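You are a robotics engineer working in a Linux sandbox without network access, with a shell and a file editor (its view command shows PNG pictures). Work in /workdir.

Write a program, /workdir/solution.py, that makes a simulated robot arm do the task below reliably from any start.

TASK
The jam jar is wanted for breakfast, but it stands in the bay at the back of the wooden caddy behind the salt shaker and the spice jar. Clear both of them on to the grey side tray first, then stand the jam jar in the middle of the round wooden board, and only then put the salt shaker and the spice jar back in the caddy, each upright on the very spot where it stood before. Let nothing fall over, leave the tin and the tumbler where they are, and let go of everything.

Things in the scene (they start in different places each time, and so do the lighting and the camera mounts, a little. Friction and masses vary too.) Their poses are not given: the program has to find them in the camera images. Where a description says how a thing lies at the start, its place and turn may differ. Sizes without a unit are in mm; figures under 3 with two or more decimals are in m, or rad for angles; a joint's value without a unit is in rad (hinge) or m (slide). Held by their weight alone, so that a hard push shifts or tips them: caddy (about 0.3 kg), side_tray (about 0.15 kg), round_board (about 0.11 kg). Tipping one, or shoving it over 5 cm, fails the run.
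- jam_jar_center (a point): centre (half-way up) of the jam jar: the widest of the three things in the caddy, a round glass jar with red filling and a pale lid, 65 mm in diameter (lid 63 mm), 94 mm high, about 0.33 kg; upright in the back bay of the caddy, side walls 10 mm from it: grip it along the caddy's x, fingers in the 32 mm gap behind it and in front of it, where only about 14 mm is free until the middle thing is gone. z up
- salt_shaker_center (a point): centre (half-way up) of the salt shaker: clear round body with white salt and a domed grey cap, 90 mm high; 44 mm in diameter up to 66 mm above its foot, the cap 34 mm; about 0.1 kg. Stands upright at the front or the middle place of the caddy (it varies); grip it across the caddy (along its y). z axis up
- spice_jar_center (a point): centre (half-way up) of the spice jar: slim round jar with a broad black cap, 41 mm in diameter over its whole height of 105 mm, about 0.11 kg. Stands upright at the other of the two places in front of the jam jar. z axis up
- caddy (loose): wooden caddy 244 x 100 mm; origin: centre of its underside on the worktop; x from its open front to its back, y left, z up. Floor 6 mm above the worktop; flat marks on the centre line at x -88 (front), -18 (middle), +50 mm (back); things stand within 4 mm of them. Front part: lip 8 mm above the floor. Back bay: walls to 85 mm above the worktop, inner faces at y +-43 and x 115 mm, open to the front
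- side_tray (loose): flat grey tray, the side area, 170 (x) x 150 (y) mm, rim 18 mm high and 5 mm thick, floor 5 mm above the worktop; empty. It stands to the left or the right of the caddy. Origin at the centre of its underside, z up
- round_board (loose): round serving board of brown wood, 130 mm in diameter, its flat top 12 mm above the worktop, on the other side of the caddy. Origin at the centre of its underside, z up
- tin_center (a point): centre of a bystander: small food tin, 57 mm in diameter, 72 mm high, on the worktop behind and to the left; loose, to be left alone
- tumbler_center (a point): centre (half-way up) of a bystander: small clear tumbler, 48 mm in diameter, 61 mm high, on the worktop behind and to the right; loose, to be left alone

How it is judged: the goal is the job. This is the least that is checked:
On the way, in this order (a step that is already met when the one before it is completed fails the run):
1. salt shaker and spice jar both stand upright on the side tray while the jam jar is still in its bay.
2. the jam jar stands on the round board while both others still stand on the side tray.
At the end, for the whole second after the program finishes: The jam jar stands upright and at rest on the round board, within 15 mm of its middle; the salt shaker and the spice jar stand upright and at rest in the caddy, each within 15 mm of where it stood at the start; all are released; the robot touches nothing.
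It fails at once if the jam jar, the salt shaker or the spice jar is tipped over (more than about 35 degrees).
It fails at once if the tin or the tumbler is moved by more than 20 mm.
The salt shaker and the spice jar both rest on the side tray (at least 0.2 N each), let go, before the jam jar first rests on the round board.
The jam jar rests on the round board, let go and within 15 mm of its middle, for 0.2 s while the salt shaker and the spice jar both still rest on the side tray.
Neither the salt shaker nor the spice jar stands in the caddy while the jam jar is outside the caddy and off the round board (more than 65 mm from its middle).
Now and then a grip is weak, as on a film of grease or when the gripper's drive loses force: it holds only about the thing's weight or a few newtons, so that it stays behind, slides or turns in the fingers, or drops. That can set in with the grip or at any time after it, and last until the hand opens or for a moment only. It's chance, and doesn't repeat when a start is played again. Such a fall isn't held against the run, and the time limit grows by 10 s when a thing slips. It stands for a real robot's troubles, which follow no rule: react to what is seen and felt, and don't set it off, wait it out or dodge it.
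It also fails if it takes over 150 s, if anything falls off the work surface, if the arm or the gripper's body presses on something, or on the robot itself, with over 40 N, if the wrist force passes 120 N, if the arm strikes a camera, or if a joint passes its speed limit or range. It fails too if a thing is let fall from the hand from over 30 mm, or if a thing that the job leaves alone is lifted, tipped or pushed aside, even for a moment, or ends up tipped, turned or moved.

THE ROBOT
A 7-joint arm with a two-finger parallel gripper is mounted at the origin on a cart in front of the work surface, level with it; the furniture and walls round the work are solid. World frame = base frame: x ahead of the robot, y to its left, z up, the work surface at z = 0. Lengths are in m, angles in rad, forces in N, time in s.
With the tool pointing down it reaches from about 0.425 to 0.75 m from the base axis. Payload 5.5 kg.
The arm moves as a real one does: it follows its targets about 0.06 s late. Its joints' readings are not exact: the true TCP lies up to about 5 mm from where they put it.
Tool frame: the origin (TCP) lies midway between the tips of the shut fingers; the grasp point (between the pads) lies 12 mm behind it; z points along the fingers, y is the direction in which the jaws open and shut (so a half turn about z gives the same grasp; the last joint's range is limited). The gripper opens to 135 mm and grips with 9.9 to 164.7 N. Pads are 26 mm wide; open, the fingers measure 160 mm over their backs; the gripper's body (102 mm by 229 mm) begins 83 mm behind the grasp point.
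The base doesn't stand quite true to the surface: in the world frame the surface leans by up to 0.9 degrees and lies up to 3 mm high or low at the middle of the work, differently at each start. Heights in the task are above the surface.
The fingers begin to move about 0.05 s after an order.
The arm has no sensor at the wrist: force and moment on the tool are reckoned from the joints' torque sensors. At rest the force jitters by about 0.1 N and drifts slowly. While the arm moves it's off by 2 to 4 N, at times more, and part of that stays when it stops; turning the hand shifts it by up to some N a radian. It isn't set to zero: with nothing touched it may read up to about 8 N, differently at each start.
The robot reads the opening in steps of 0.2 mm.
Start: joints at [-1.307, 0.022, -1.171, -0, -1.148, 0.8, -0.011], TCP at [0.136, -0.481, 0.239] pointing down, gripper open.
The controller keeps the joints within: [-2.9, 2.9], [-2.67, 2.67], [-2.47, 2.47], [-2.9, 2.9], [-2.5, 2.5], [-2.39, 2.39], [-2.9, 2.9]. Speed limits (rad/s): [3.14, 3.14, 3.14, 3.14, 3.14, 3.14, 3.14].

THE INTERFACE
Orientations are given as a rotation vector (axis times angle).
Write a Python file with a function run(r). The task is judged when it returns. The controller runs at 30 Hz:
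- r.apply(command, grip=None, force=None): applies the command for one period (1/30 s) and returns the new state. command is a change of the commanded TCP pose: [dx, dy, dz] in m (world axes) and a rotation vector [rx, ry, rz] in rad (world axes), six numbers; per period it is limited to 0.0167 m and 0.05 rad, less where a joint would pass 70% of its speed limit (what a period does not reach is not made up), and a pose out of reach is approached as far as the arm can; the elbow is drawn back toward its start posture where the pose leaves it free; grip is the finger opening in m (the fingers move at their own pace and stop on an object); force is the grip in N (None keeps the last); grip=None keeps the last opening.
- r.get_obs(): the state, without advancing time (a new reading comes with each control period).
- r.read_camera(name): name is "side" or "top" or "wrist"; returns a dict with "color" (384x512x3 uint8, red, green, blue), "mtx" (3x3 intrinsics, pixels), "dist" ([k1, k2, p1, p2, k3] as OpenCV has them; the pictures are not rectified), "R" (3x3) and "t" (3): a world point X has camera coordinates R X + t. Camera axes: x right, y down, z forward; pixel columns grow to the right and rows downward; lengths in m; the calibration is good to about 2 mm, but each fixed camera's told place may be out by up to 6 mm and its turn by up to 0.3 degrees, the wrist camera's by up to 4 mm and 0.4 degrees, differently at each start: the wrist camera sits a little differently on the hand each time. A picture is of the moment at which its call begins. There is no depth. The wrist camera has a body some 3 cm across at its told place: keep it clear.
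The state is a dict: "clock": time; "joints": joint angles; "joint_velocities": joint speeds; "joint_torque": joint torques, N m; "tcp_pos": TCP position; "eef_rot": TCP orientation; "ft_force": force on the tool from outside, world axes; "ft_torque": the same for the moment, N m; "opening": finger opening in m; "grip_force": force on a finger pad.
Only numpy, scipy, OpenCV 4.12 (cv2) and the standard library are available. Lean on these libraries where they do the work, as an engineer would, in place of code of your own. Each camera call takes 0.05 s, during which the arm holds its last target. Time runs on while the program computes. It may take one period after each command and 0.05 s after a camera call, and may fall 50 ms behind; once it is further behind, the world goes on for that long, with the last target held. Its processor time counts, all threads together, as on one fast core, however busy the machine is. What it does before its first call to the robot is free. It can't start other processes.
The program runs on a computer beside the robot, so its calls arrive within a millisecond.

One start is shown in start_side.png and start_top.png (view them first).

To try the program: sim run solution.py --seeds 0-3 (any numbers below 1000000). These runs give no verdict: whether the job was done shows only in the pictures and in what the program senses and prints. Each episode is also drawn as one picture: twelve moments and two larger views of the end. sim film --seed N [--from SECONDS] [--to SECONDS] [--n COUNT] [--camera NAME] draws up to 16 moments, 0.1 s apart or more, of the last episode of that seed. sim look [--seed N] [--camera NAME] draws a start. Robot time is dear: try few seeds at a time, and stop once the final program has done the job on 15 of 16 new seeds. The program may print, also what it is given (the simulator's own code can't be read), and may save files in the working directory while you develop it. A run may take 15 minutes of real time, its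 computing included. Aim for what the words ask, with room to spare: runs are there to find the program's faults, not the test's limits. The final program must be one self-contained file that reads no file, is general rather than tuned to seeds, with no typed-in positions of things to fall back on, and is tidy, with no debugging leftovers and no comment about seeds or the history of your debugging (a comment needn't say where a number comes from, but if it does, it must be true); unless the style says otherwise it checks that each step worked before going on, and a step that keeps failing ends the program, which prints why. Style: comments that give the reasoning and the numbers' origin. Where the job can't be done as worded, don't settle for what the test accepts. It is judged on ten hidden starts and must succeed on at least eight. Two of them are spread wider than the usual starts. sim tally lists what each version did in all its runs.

View /workdir/start_side.png

View /workdir/start_top.png

```bash
cd /workdir; ls -la; sim --help; sim run --help; sim look --help; sim film --help; nproc; python3 -V
```

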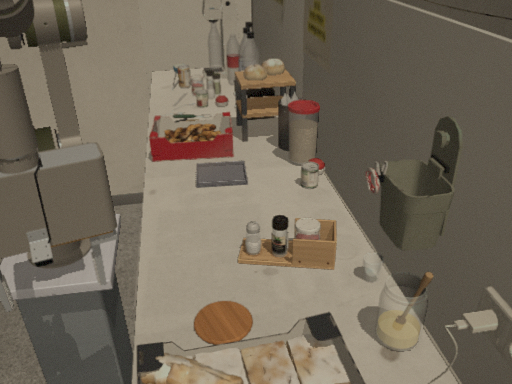

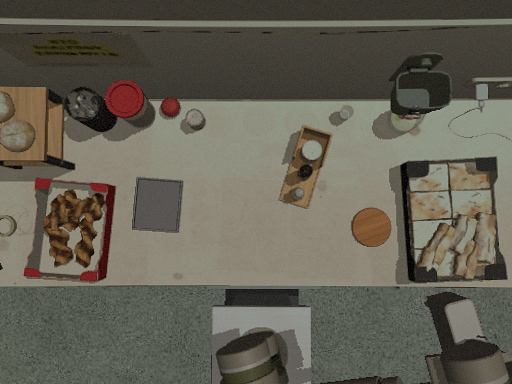

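```text
total 644
drwxr-xr-x  3 agent agent   4096 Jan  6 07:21 .
drwxr-xr-x 23 root  root    4096 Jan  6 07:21 ..
drwxr-xr-x  2 agent agent   4096 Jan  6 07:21 pics
-rw-r--r--  1 agent agent 310719 Jan  1  1970 start_side.png
-rw-r--r--  1 agent agent 332658 Jan  1  1970 start_top.png
usage: sim [-h] {run,look,film,tally} ...

positional arguments:
  {run,look,film,tally}

options:
  -h, --help            show this help message and exit
usage: sim run [-h] [--seeds SEEDS] [--film] program

positional arguments:
  program

options:
  -h, --help     show this help message and exit
  --seeds SEEDS
  --film
usage: sim look [-h] [--seed SEED] [--camera CAMERA]

options:
  -h, --help       show this help message and exit
  --seed SEED
  --camera CAMERA
usage: sim film [-h] [--seed SEED] [--from START] [--to STOP] [--n N]
                [--camera CAMERA]

options:
  -h, --help       show this help message and exit
  --seed SEED
  --from START
  --to STOP
  --n N
  --camera CAMERA
4
Python 3.13.15
```

```bash
cd /workdir; for s in 0 1 2 3 4 5; do sim look --seed $s --camera top; done; sim look --seed 0 --camera wrist; sim look --seed 0; ls -la pics; python3 -c "import cv2,scipy,numpy;print(cv2.__version__,scipy.__version__,numpy.__version__)"; python3 -c "import matplotlib"; sim tally
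```

```text
picture: /workdir/pics/look_1.png
picture: /workdir/pics/look_2.png
picture: /workdir/pics/look_3.png
picture: /workdir/pics/look_4.png
picture: /workdir/pics/look_5.png
picture: /workdir/pics/look_6.png
picture: /workdir/pics/look_7.png
picture: /workdir/pics/look_8.png
total 2608
drwxr-xr-x 2 agent agent   4096 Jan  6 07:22 .
drwxr-xr-x 3 agent agent   4096 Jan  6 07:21 ..
-rw-r--r-- 1 agent agent 326619 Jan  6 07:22 look_1.png
-rw-r--r-- 1 agent agent 332593 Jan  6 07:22 look_2.png
-rw-r--r-- 1 agent agent 334677 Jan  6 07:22 look_3.png
-rw-r--r-- 1 agent agent 332001 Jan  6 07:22 look_4.png
-rw-r--r-- 1 agent agent 329901 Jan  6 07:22 look_5.png
-rw-r--r-- 1 agent agent 334648 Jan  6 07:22 look_6.png
-rw-r--r-- 1 agent agent 341555 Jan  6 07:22 look_7.png
-rw-r--r-- 1 agent agent 313000 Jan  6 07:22 look_8.png
4.12.0 1.16.1 2.3.5
no runs yet
Traceback (most recent call last):
  File "<string>", line 1, in <module>
    import matplotlib
ModuleNotFoundError: No module named 'matplotlib'
```

```bash
cd /workdir; cat > mont.py <<'E'
import cv2,sys,numpy as np
def mont(ims,cols,out):
    h=max(i.shape[0] for i in ims);w=max(i.shape[1] for i in ims)
    rows=(len(ims)+cols-1)//cols
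    M=np.zeros((rows*h,cols*w,3),np.uint8)
    for k,i in enumerate(ims):
        M[k//cols*h:k//cols*h+i.shape[0],k%cols*w:k%cols*w+i.shape[1]]=i
    cv2.imwrite(out,M)
if __name__=='__main__':
    mont([cv2.imread(f) for f in sys.argv[3:]],int(sys.argv[2]),sys.argv[1])
E
python3 mont.py m.png 3 pics/look_?.png
```

View /workdir/m.png

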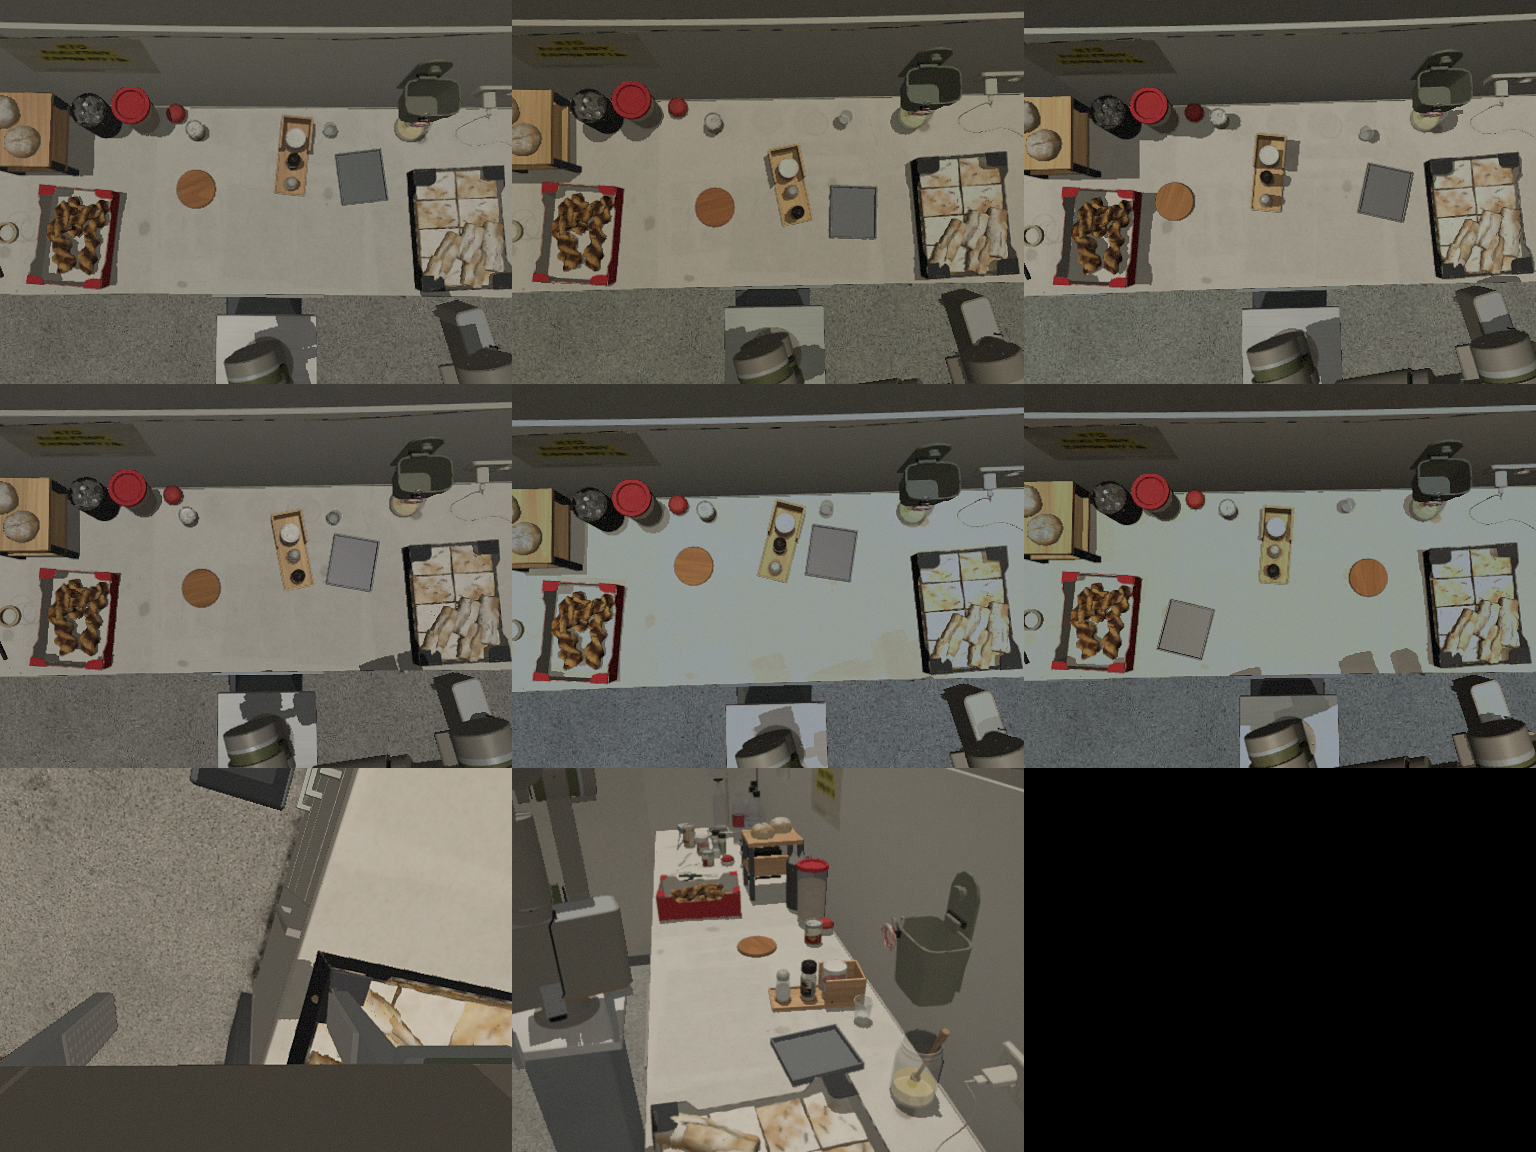

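```bash
cd /workdir; mkdir -p d; cat > p0.py <<'E'
import numpy as np, pickle, cv2
from scipy.spatial.transform import Rotation as Ro
def run(r):
    np.set_printoptions(precision=4,suppress=True)
    o=r.get_obs(); print(o)
    D={}
    for n in ['side','top','wrist']:
        c=r.read_camera(n); D[n]=c
        print(n,c['mtx'],c['dist'],c['R'],-c['R'].T@c['t'],sep='\n')
    Rt=Ro.from_rotvec(o['eef_rot']).as_matrix(); print(Rt)
    print('cam in tool',Rt.T@(-c['R'].T@c['t']-o['tcp_pos']),Rt.T@c['R'].T)
    pickle.dump(D,open('d/p0.pkl','wb'))
E
sim run p0.py --seeds 0; ls d pics
```

```text
seed 0: ran (1.45 s)
  peaks (forces smoothed over 0.04 s; joint_speed as a share of its limit): {'wrist_N': 0.04, 'joint_speed': 0.0}
  printed:
    {'clock': 0.0, 'joints': array([-1.3074,  0.023 , -1.1715,  0.0001, -1.1482,  0.8001, -0.0114]), 'joint_velocities': array([-0.0035, -0.0016, -0.0031, -0.0002,  0.0018,  0.0056,  0.0005]), 'joint_torque': array([ -1.4308, -53.947 ,  42.1797,  -3.2163,   5.3581,  -0.6705,
            -0.11  ]), 'tcp_pos': array([ 0.1356, -0.4809,  0.238 ]), 'eef_rot': array([-1.8958, -2.504 , -0.0012]), 'ft_force': array([ 2.2523,  2.5325, -4.1273]), 'ft_torque': array([ 0.4276, -0.5872, -0.1287]), 'grip_force': 0.0, 'opening': 0.135228}
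    side
    [[479.9212   0.     250.7511]
     [  0.     479.9212 198.5287]
     [  0.       0.       1.    ]]
    [-0.0627  0.      0.      0.      0.    ]
    [[ 0.9831 -0.1817 -0.0224]
     [-0.1105 -0.4917 -0.8637]
     [ 0.1459  0.8516 -0.5034]]
    [ 0.3399 -1.1172  0.7284]
    top
    [[495.6269   0.     260.0217]
     [  0.     495.6269 190.2106]
     [  0.       0.       1.    ]]
    [0.0629 0.     0.     0.     0.    ]
    [[ 0.0027 -1.     -0.0068]
     [-0.9961 -0.0021 -0.0877]
     [ 0.0877  0.0071 -0.9961]]
    [0.412  0.0113 1.626 ]
    wrist
    [[323.8763   0.     257.197 ]
     [  0.     323.8763 191.8112]
     [  0.       0.       1.    ]]
    [0.0104 0.     0.     0.     0.    ]
    [[ 0.9623  0.2719  0.0005]
     [ 0.2617 -0.9267  0.2696]
     [ 0.0738 -0.2593 -0.963 ]]
    [ 0.1354 -0.3938  0.4326]
    [[-0.2713  0.9625 -0.0002]
     [ 0.9625  0.2713  0.0012]
     [ 0.0012  0.0001 -1.    ]]
    cam in tool [ 0.0842  0.0235 -0.1945] [[ 0.0006 -0.9627 -0.2707]
     [ 1.      0.0005  0.0006]
     [-0.0004 -0.2707  0.9627]]
1 run
d:
p0.pkl

pics:
look_1.png
look_2.png
look_3.png
look_4.png
look_5.png
look_6.png
look_7.png
look_8.png
```

```bash
cd /workdir; mkdir -p tops; for s in $(seq 0 39); do f=$(sim look --seed $s --camera top | awk '{print $2}'); mv $f tops/$s.png; done; python3 - <<'E'
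import cv2
from mont import mont
mont([cv2.imread(f'tops/{s}.png')[80:300,100:430] for s in range(40)],5,'m.png')
E
```

View /workdir/m.png

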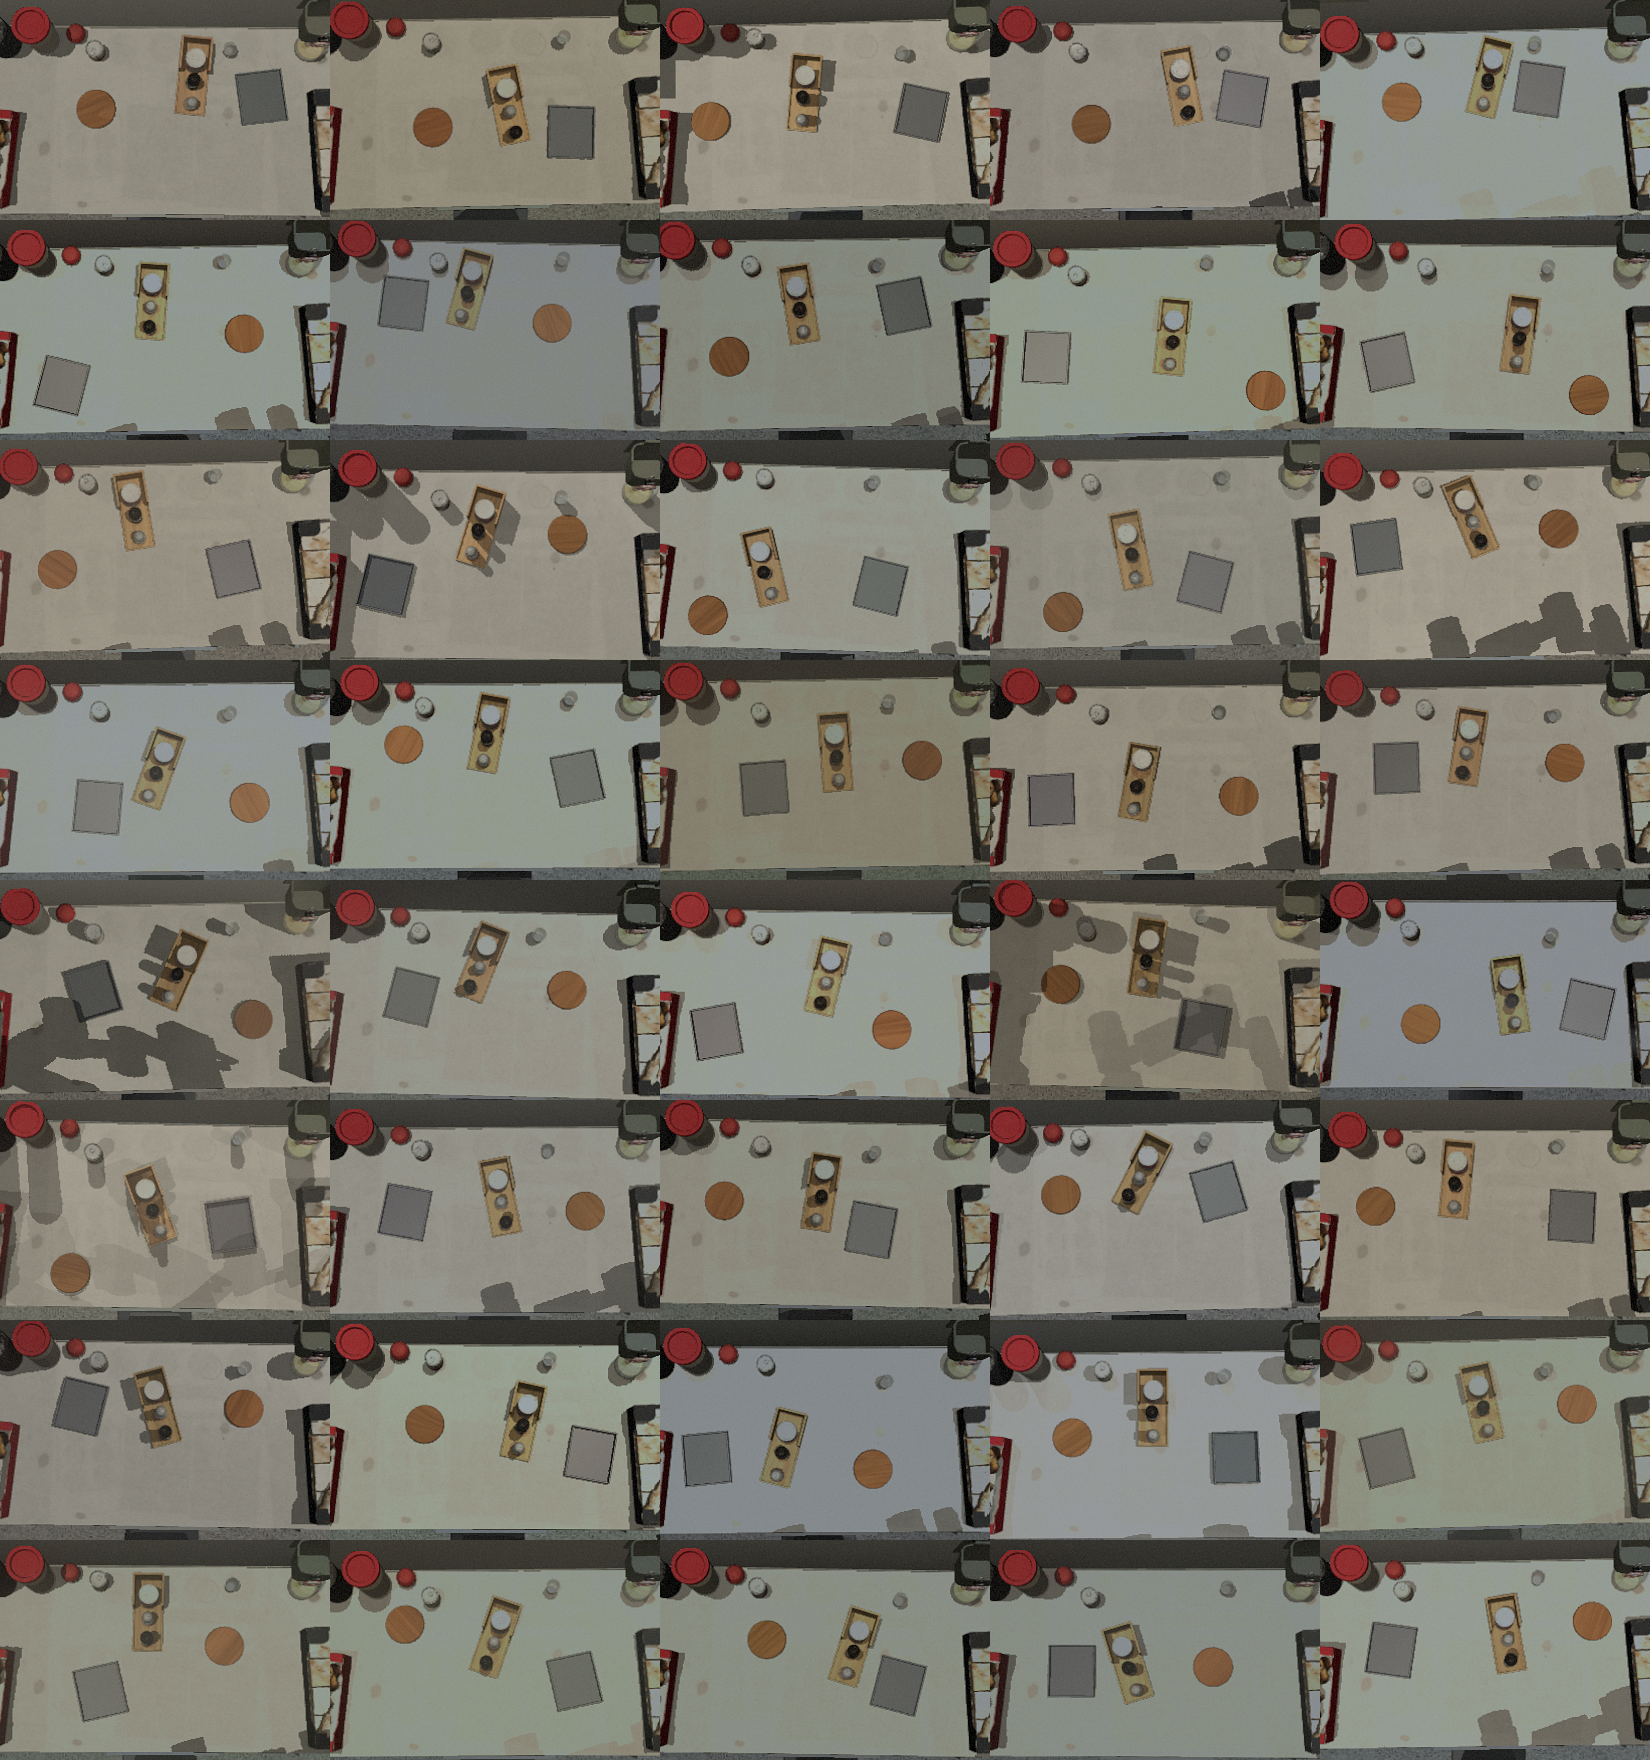

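```bash
cd /workdir; cat > vis.py <<'E'
import numpy as np, cv2
from scipy.spatial.transform import Rotation
from scipy import ndimage, optimize

def rot2(a):
    return np.array([[np.cos(a), -np.sin(a)], [np.sin(a), np.cos(a)]])

class View:
    def __init__(self, shot):
        self.rgb = shot["color"].astype(np.float32)
        self.K = np.asarray(shot["mtx"], float); self.dist=np.asarray(shot["dist"],float)
        self.R = np.asarray(shot["R"], float); self.t=np.asarray(shot["t"],float)
    @property
    def eye(self): return -self.R.T @ self.t
    def project(self, pts):
        c = pts @ self.R.T + self.t
        xy = c[..., :2] / np.maximum(c[..., 2:], 1e-3)
        r2 = np.minimum((xy*xy).sum(-1, keepdims=True), 2.0)
        k1,k2,_,_,k3=self.dist
        xy = xy*(1+r2*(k1+r2*(k2+r2*k3)))
        return (xy*np.diag(self.K)[:2]+self.K[:2,2]).astype(np.float32)
    def plan(self, xs, ys, z):
        g = np.stack([*np.meshgrid(xs, ys, indexing="ij"), np.full((len(xs), len(ys)), z)], -1)
        return cv2.remap(self.rgb, self.project(g), None, cv2.INTER_LINEAR, borderMode=cv2.BORDER_REPLICATE)

CELL=0.003
def survey(view):
    xs=np.arange(0.26,0.95,CELL); ys=np.arange(-0.58,0.58,CELL)
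    log=np.log(view.plan(xs,ys,0.012)+8)
    log-=np.median(log[30:-50,60:-60].reshape(-1,3),0)
    wood=np.clip((log[...,0]-log[...,2])/0.3,-1,1)
    grey=log.mean(2)
    gx=cv2.Sobel(log,-1,0,1,scale=1/8); gy=cv2.Sobel(log,-1,1,0,scale=1/8)
    jxx,jyy,jxy=(gx*gx).sum(2),(gy*gy).sum(2),(gx*gy).sum(2)
    n=jxx+jyy+0.05**2
    c2,s2=(jxx-jyy)/n,2*jxy/n
    k=np.arange(-48,49)*CELL
    P=np.stack(np.meshgrid(k,k,indexing="ij"),-1)
    def mean(img,mask): return cv2.filter2D(img,-1,(mask/mask.sum()).astype(np.float32))
    def outline(d,ang):
        w=np.exp(-0.5*(d/0.003)**2); w/=w.sum()
        return cv2.filter2D(c2,-1,(w*np.cos(2*ang)).astype(np.float32))+cv2.filter2D(s2,-1,(w*np.sin(2*ang)).astype(np.float32))
    def box(a,hx,hy):
        q=P@rot2(a); dx=abs(q[...,0])-hx; dy=abs(q[...,1])-hy
        return np.maximum(dx,dy),a+np.pi/2*(dy>dx),q
    X,Y=np.meshgrid(xs,ys,indexing="ij")
    ok=(np.hypot(X,Y)<0.85)&(abs(Y)<0.5)&(X>0.32)
    def best(maps,ok):
        m=np.where(ok,np.array(maps),-9)
        a,i,j=np.unravel_index(m.argmax(),m.shape)
        return a,np.array([xs[i],ys[j]]),m[a,i,j]
    d=np.linalg.norm(P,axis=-1)-0.065
    _,board,sb=best([outline(d,np.arctan2(P[...,1],P[...,0]))+mean(wood,d<0)-mean(wood,(d>0.003)&(d<0.015))],ok)
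    angs=np.radians(np.arange(-45,46,3)); maps=[]
    for a in angs:
        d,ang,q=box(a,0.122,0.05)
        inner=(d<0)&(abs(q[...,1])>0.028); outer=(d>0.003)&(d<0.018)
        maps.append(outline(d,ang)+cv2.filter2D(wood,-1,(inner/inner.sum()-outer/outer.sum()).astype(np.float32)))
    a,caddy,sc=best(maps,ok&(np.hypot(X-board[0],Y-board[1])>0.11)); cy=angs[a]
    angs=np.radians(np.arange(-45,46,3)); maps=[]
    for a in angs:
        d,ang,q=box(a,0.084,0.074)
        maps.append(outline(d,ang))
    side=np.sign(board[1]-caddy[1])
    inside=np.linalg.norm(P,axis=-1)<0.06
    a,tray,st=best(np.array(maps)-mean(np.clip(wood,0,1),inside)-mean(abs(c2)+abs(s2),inside),ok&((Y-caddy[1])*side<-0.1))
    return (board,sb),(caddy,cy,sc),(tray,angs[a],st)
E
cat > t1.py <<'E'
from vis import *; import pickle,time
from mont import mont
D=pickle.load(open('d/p0.pkl','rb'))['top']; ims=[]
for s in range(40):
    im=cv2.imread(f'tops/{s}.png'); D['color']=im[...,::-1]; v=View(D); t=time.process_time()
    b,c,tr=survey(v); print(s,np.round(b[0],2),'%.2f'%b[1],np.round(c[0],2),'%.2f %.2f'%c[1:],np.round(tr[0],2),'%.2f %.2f'%tr[1:],'%.2f'%(time.process_time()-t))
    def dr(p): cv2.polylines(im,[np.round(v.project(np.c_[p,np.full(len(p),.012)])).astype(np.int32)],True,(0,255,0))
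    a=np.linspace(0,6.28,30); dr(b[0]+.065*np.c_[np.cos(a),np.sin(a)]); S=np.array([[1,1],[1,-1],[-1,-1],[-1,1]])
    dr(c[0]+S*[.122,.05]@rot2(c[1]).T); dr(tr[0]+S*[.085,.075]@rot2(tr[1]).T)
    ims.append(im[80:300,100:430])
mont(ims,5,'m.png')
E
python3 t1.py
```

View /workdir/m.png

```text
0 [0.56 0.23] 1.83 [ 0.68 -0.08] -0.10 1.47 [ 0.6 -0.3] 0.10 0.65 1.08
1 [0.5  0.21] 1.83 [ 0.57 -0.04] 0.16 1.49 [ 0.49 -0.24] -0.05 0.65 1.07
2 [0.52 0.38] 1.74 [0.61 0.07] -0.05 1.57 [ 0.55 -0.31] -0.21 0.61 1.11
3 [0.51 0.22] 1.81 [ 0.64 -0.08] 0.16 1.55 [ 0.59 -0.28] -0.16 0.64 1.11
4 [0.58 0.28] 1.89 [ 0.67 -0.01] -0.26 1.47 [ 0.63 -0.17] -0.16 0.52 1.09
5 [ 0.55 -0.25] 1.74 [0.65 0.05] -0.05 1.50 [0.38 0.34] -0.26 0.32 1.10
6 [ 0.58 -0.18] 1.77 [0.7  0.09] -0.21 1.49 [0.64 0.31] -0.10 0.66 1.15
7 [0.47 0.32] 1.89 [0.64 0.09] 0.16 1.51 [ 0.64 -0.25] 0.21 0.58 1.16
8 [ 0.36 -0.35] 1.75 [ 0.53 -0.05] -0.10 1.51 [0.47 0.36] -0.05 0.48 1.11
9 [ 0.35 -0.32] 1.73 [ 0.54 -0.11] -0.16 1.57 [0.45 0.32] 0.21 0.63 1.07
10 [0.49 0.36] 1.71 [0.69 0.11] 0.16 1.47 [ 0.49 -0.21] 0.21 0.65 1.06
11 [ 0.61 -0.23] 1.82 [0.64 0.05] -0.26 1.51 [0.44 0.37] -0.21 0.60 1.07
12 [0.34 0.39] 1.73 [0.5 0.2] 0.26 1.64 [ 0.44 -0.17] -0.26 0.65 1.12
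13 [0.36 0.31] 1.80 [0.56 0.09] 0.21 1.58 [ 0.45 -0.15] -0.26 0.62 1.12
14 [ 0.63 -0.23] 1.85 [0.67 0.06] 0.37 1.46 [0.57 0.36] 0.16 0.66 1.06
15 [ 0.45 -0.26] 1.80 [0.56 0.03] -0.31 1.46 [0.43 0.22] -0.10 0.44 1.13
16 [0.64 0.31] 1.83 [0.68 0.03] -0.16 1.58 [ 0.53 -0.26] 0.21 0.63 1.06
17 [ 0.59 -0.31] 1.81 [ 0.62 -0.02] 0.05 1.52 [0.49 0.2 ] 0.10 0.61 1.08
18 [ 0.47 -0.26] 1.74 [0.52 0.06] -0.16 1.67 [0.46 0.34] 0.05 0.70 1.10
19 [ 0.58 -0.25] 1.73 [0.64 0.06] -0.16 1.55 [0.56 0.3 ] 0.05 0.71 1.09
20 [ 0.46 -0.28] 1.73 [ 0.63 -0.04] -0.42 1.58 [0.56 0.25] 0.31 0.48 1.08
21 [ 0.56 -0.23] 1.77 [0.65 0.05] -0.37 1.50 [0.53 0.28] -0.26 0.67 1.05
22 [ 0.43 -0.21] 1.75 [0.6 0. ] -0.26 1.50 [0.42 0.36] 0.16 0.48 1.06
23 [0.58 0.32] 1.86 [0.67 0.04] -0.10 1.53 [ 0.43 -0.16] -0.21 0.38 1.05
24 [0.45 0.22] 1.83 [ 0.54 -0.08] 0.10 1.49 [ 0.49 -0.32] -0.21 0.38 1.12
25 [0.35 0.31] 1.78 [0.57 0.06] 0.37 1.46 [ 0.51 -0.2 ] 0.16 0.53 1.06
26 [ 0.55 -0.29] 1.78 [ 0.6  -0.01] 0.16 1.57 [0.55 0.3 ] -0.16 0.62 1.09
27 [0.59 0.34] 1.80 [0.62 0.02] -0.16 1.63 [ 0.49 -0.14] -0.21 0.65 1.18
28 [0.61 0.32] 1.87 [0.68 0.05] -0.42 1.49 [ 0.62 -0.2 ] 0.26 0.68 1.14
29 [0.57 0.37] 1.78 [0.66 0.1 ] -0.05 1.54 [ 0.54 -0.27] -0.05 0.68 1.10
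30 [ 0.63 -0.25] 1.79 [0.63 0.03] 0.26 1.54 [0.64 0.29] -0.21 0.56 1.06
31 [0.58 0.24] 1.83 [ 0.59 -0.08] -0.26 1.48 [ 0.48 -0.3 ] -0.16 0.71 1.10
32 [ 0.43 -0.15] 1.77 [0.5  0.14] -0.21 1.62 [0.46 0.39] 0.10 0.54 1.10
33 [0.53 0.28] 1.83 [0.63 0.01] 0.00 1.50 [ 0.47 -0.25] 0.05 0.68 1.11
34 [ 0.64 -0.29] 1.85 [0.65 0.02] 0.21 1.37 [0.46 0.33] 0.26 0.64 1.08
35 [ 0.57 -0.19] 1.78 [0.69 0.06] 0.00 1.43 [0.42 0.22] 0.21 0.62 1.09
36 [0.64 0.3 ] 1.84 [0.6  0.01] -0.31 1.53 [ 0.46 -0.25] 0.21 0.57 1.02
37 [0.59 0.2 ] 1.85 [ 0.57 -0.08] -0.31 1.55 [ 0.44 -0.23] -0.26 0.67 1.00
38 [ 0.5  -0.18] 1.81 [0.52 0.1 ] 0.31 1.49 [0.49 0.28] 0.00 0.73 1.06
39 [ 0.65 -0.34] 1.83 [ 0.61 -0.06] 0.16 1.56 [0.56 0.31] -0.16 0.67 1.13
```

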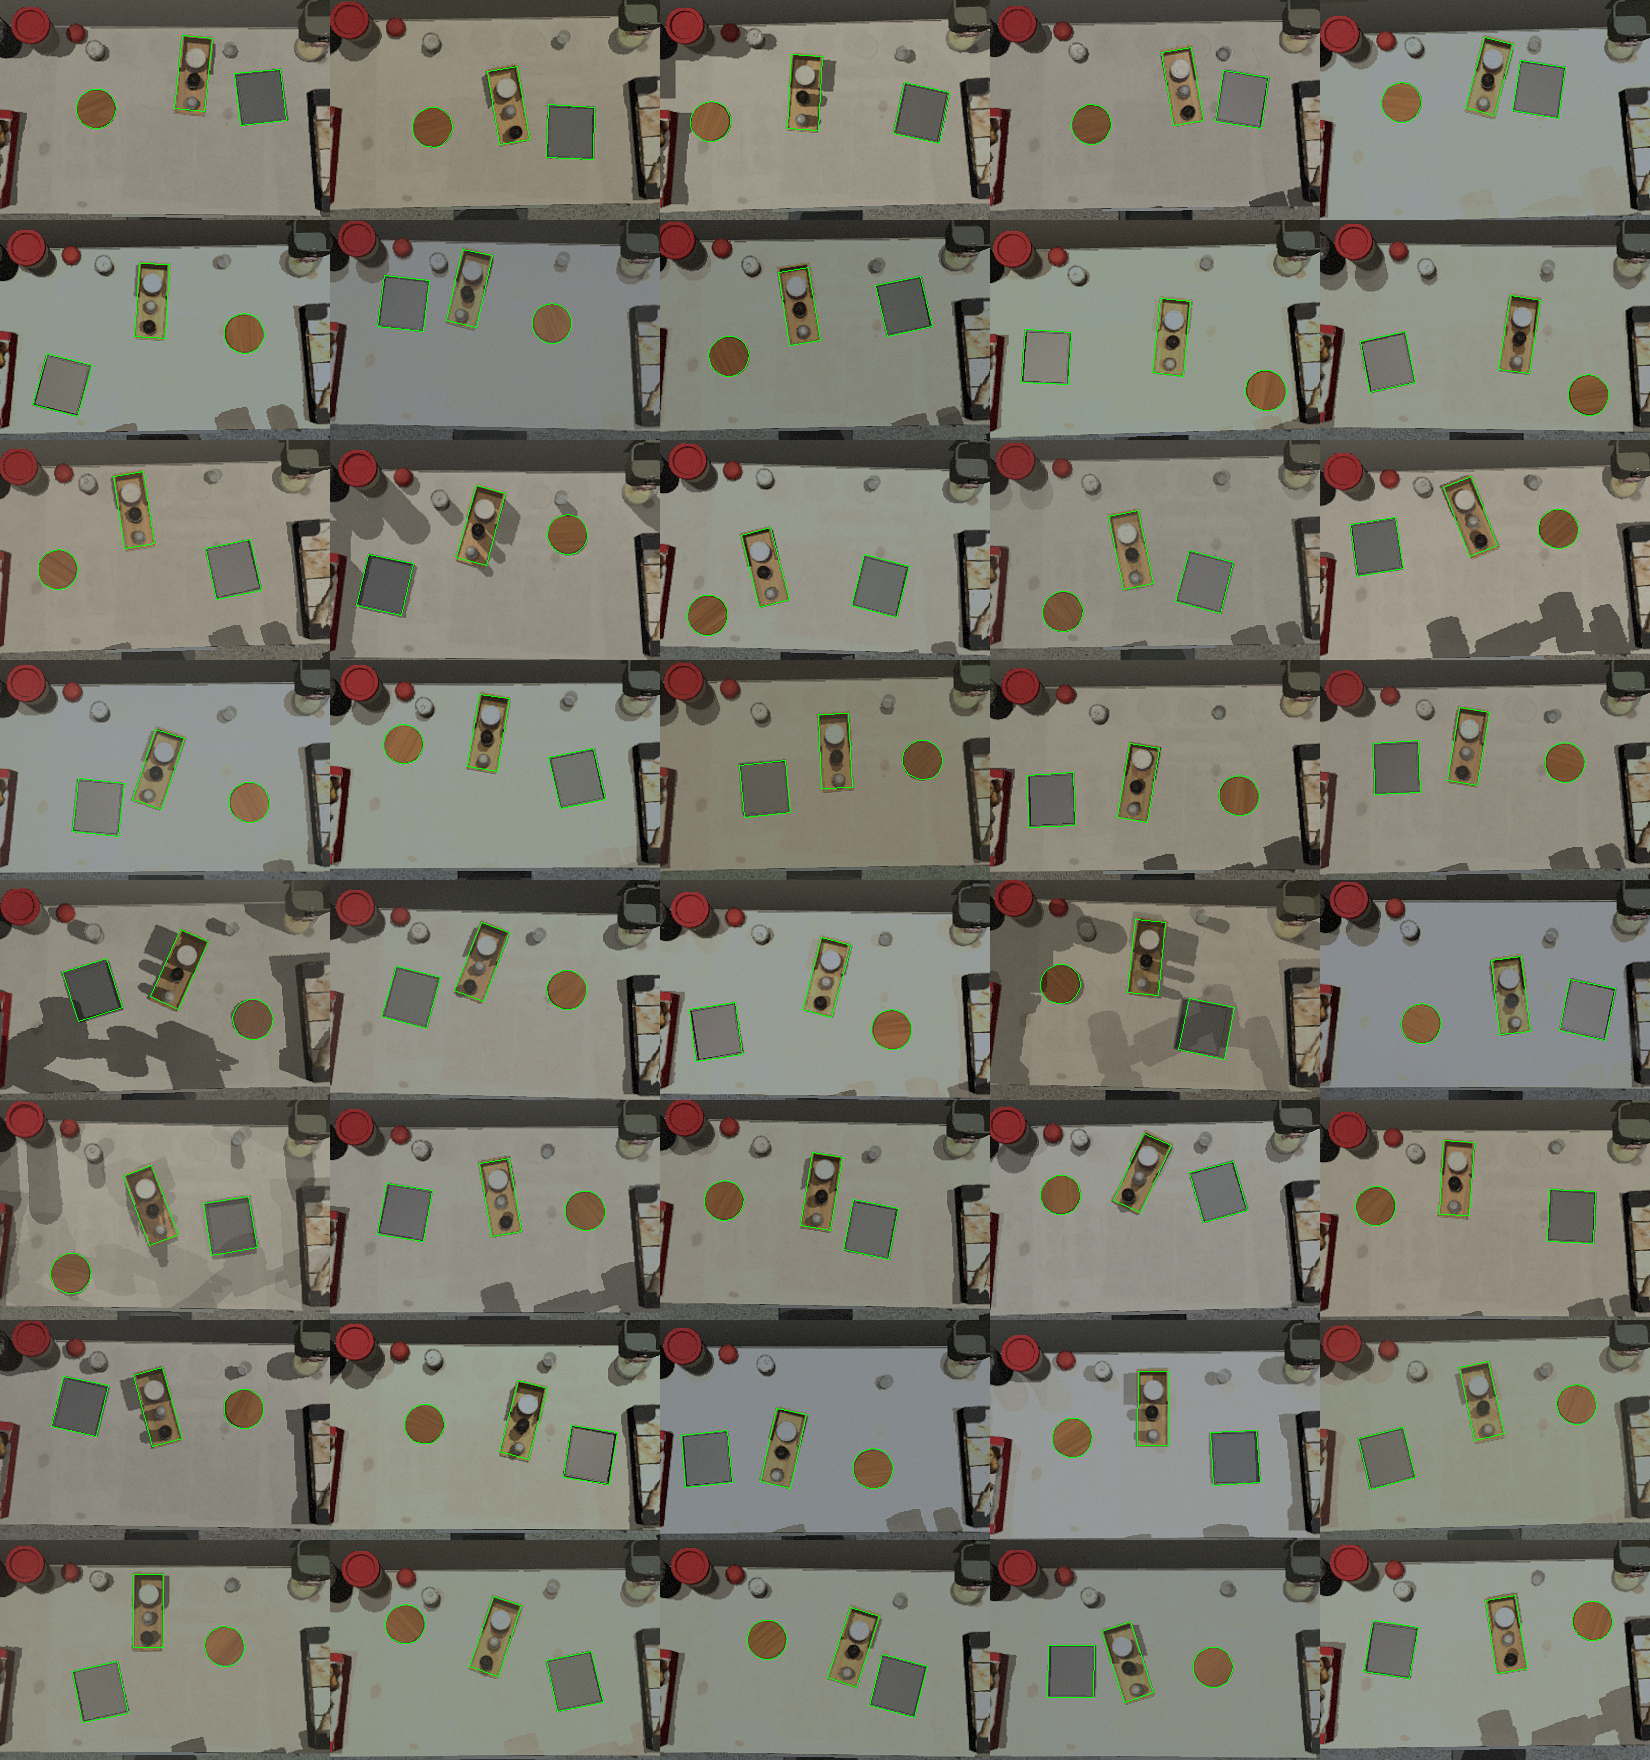

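```bash
cd /workdir; cat > p1_tail.py <<'E'

import pickle
def down(yaw):
    return Rotation.from_euler("z",yaw)*Rotation.from_rotvec([0,np.pi,0])
class Arm:
    def __init__(s,r):
        s.r=r; s.o=r.get_obs(); s.p=s.o["tcp_pos"].copy(); s.R=Rotation.from_rotvec(s.o["eef_rot"]); s.log=[]
    def step(s,p,R,**k):
        s.o=s.r.apply(np.r_[p-s.p,(R*s.R.inv()).as_rotvec()],**k); s.p=p; s.R=R
        s.log.append(np.r_[s.o['clock'],p,s.o['tcp_pos'],s.o['ft_force'],s.o['opening'],s.o['grip_force'],s.o['joints']])
    def move(s,p,R,v=0.3,w=1.0):
        p=np.array(p,float);p0=s.p;R0=s.R; rv=(R*R0.inv()).as_rotvec()
        d=np.linalg.norm(p-p0)
        T=max(1.5*d/v,1.5*np.linalg.norm(rv)/w,np.sqrt(6*d/1.5),0.1); n=int(np.ceil(T*30))
        for i in range(1,n+1):
            u=i/n;u=u*u*(3-2*u)
            s.step(p0+u*(p-p0),Rotation.from_rotvec(u*rv)*R0)
    def wait(s,n,**k):
        for _ in range(n): s.step(s.p,s.R,**k)
def run(r):
    np.set_printoptions(precision=4,suppress=True)
    a=Arm(r); top=r.read_camera('top'); side=r.read_camera('side')
    b,c,t=survey(View(top)); print(b,c,t); S=[]
    def shot(name):
        a.wait(8); S.append((name,r.read_camera('wrist'),a.o))
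        print(name,a.o['clock'],(a.o['tcp_pos']-a.p)*1e3,np.degrees((Rotation.from_rotvec(a.o['eef_rot'])*a.R.inv()).as_rotvec()),a.o['joints'],a.o['ft_force'])
    a.move([0.42,-0.3,0.26],down(-0.6),0.45,1.3)
    def at(xy,z,yaw,back=0): a.move([*(xy-back*rot2(yaw)[:,0]),z],down(yaw),0.35,1.3)
    at(t[0],0.17,t[1],0.03); shot('tray')
    at(c[0],0.17,c[1],0.07); shot('caddy')
    at(c[0],0.15,c[1],0.018); shot('caddy2')
    sg=np.sign(b[0][1]-c[0][1])
    at(c[0],0.16,c[1]+sg*np.pi/2,0.0); shot('caddy90')
    at(c[0]+0.05*rot2(c[1])[:,0],0.14,c[1]+sg*np.pi/2,0.0); shot('jam90')
    at(b[0],0.15,c[1]+sg*np.pi/2,0.02); shot('board90')
    at(b[0],0.15,c[1],0.02); shot('board')
    a.wait(25,grip=0.0,force=20); shot('shut')
    pickle.dump(dict(top=top,side=side,S=S,log=np.array(a.log),sv=(b,c,t)),open('d/s_%d.pkl'%int(b[0][0]*1000),'wb'))
E
cat vis.py p1_tail.py > p1.py; sim run p1.py --seeds 23;  sim run p1.py --seeds 5; ls d pics
```

```text
seed 23: ran (14.46 s, 0.56 s of it while the program computed)
  peaks (forces smoothed over 0.04 s; joint_speed as a share of its limit): {'wrist_N': 3.19, 'joint_speed': 0.42}
  printed:
    (array([0.551, 0.281]), np.float32(1.8403139)) (array([ 0.653, -0.001]), np.float64(-0.10471975511965978), np.float32(1.5034724)) (array([ 0.413, -0.202]), np.float64(-0.15707963267948966), np.float32(0.3934804))
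    tray 2.8583 [ 0.3256 -1.0376  0.9403] [-0.0184 -0.0406 -0.0575] [-0.4903 -0.1828 -1.4899  0.0001 -1.2219  0.6117 -0.3322] [-8.4286  4.8505 -0.2046]
    caddy 4.4083 [-0.2894  0.2607  0.5994] [ 0.0065 -0.1227  0.077 ] [ 0.0014  0.234  -1.1021  0.0001 -1.0228  0.7805  0.1048] [-8.9776  6.0635 -0.4009]
    caddy2 5.225 [0.3598 0.7633 0.2754] [ 0.0027 -0.0832  0.0262] [-0.0064  0.3854 -0.9774  0.0001 -0.9439  0.8334  0.0979] [-8.9181  6.717   0.2461]
    caddy90 7.375 [-0.0327 -0.9899  0.8168] [ 0.0049 -0.0146 -0.0253] [-0.0118  0.4403 -0.8941  0.0001 -0.9174  0.8895 -1.4774] [-14.3697   1.2353   0.1935]
    jam90 8.1583 [ 0.0227 -1.0922  0.0511] [ 0.0055  0.0343 -0.0282] [-0.0186  0.5972 -0.7489  0.0001 -0.8285  0.9676 -1.4841] [-16.1095   1.4381   0.5005]
    board90 9.8083 [ 0.2721 -0.7241  0.5145] [ 0.0826  0.0325 -0.0369] [ 0.432   0.3058 -1.0657  0.0016 -0.9816  0.7884 -1.0331] [-15.585    0.2008   0.2606]
    board 11.9583 [-0.4915  0.7404  0.5275] [ 0.1042 -0.0146  0.0262] [ 0.4804  0.2881 -1.0843  0.0015 -0.9932  0.7749  0.585 ] [-7.5486  6.0818 -0.377 ]
    shut 13.1083 [-0.1134 -0.2797  0.4773] [-0.0048 -0.0617  0.0033] [ 0.4804  0.2881 -1.0843 -0.0006 -0.9939  0.7743  0.585 ] [-6.8871  7.3682 -1.3632]
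seed 23 drawn, picture: /workdir/pics/film_2_23.png
1 run
seed 5: ran (17.07 s, 0.68 s of it while the program computed)
  peaks (forces smoothed over 0.04 s; joint_speed as a share of its limit): {'wrist_N': 2.41, 'joint_speed': 0.42}
  printed:
    (array([ 0.527, -0.268]), np.float32(1.7987792)) (array([0.644, 0.035]), np.float64(-0.05235987755982989), np.float32(1.43893)) (array([0.371, 0.329]), np.float64(-0.2617993877991494), np.float32(0.33751988))
    tray 5.0083 [-0.6656 -0.0102  0.4577] [ 0.0152 -0.0087  0.0269] [ 0.7666 -0.0521 -1.3807  0.0001 -1.1568  0.6559  1.028 ] [-0.7968 -6.4639 -0.5845]
    caddy 6.9583 [0.1742 0.427  0.6351] [ 0.0109 -0.0928  0.0327] [ 0.058   0.2127 -1.1248  0.0001 -1.0309  0.7716  0.1098] [-0.9874 -5.5641 -0.4983]
    caddy2 7.775 [ 0.1993 -0.2101  0.2235] [ 0.0082 -0.0536 -0.0062] [ 0.0478  0.3616 -1.0044  0.0001 -0.9551  0.8196  0.1003] [-2.0366 -6.3943 -1.2163]
    caddy90 9.925 [-0.0249 -0.2487  0.7324] [-0.0676  0.0012  0.0425] [ 0.0461  0.4164 -0.9215 -0.0012 -0.9305  0.8732  1.6682] [ 1.9861 -2.5225 -0.6792]
    jam90 10.7083 [ 0.145  -0.4575  0.1247] [-0.0685  0.0315 -0.0862] [ 0.0387  0.5711 -0.7801 -0.0012 -0.8441  0.9469  1.6631] [ 1.8026 -2.6526 -1.081 ]
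    board90 12.425 [-0.391  -1.4203  0.5953] [-0.1327  0.0679 -0.0652] [-0.449   0.2376 -1.1387 -0.0027 -1.0158  0.7496  1.1748] [ 2.1364 -2.2909 -0.832 ]
    board 14.575 [-0.6164 -1.5478  0.6125] [-0.1653  0.0138 -0.0093] [-0.495   0.2072 -1.1702 -0.0027 -1.0321  0.7309 -0.443 ] [-1.5746 -5.351  -1.8268]
    shut 15.725 [-0.0177 -0.2958  0.4748] [-0.0037 -0.0646 -0.0009] [-0.4955  0.2073 -1.1702  0.0005 -1.0326  0.7304 -0.443 ] [-2.8633 -6.5273  0.1349]
seed 5 drawn, picture: /workdir/pics/film_3_5.png
1 run
d:
p0.pkl
s_527.pkl
s_551.pkl

pics:
film_2_23.png
film_3_5.png
look_1.png
look_2.png
look_3.png
look_4.png
look_5.png
look_6.png
look_7.png
look_8.png
```

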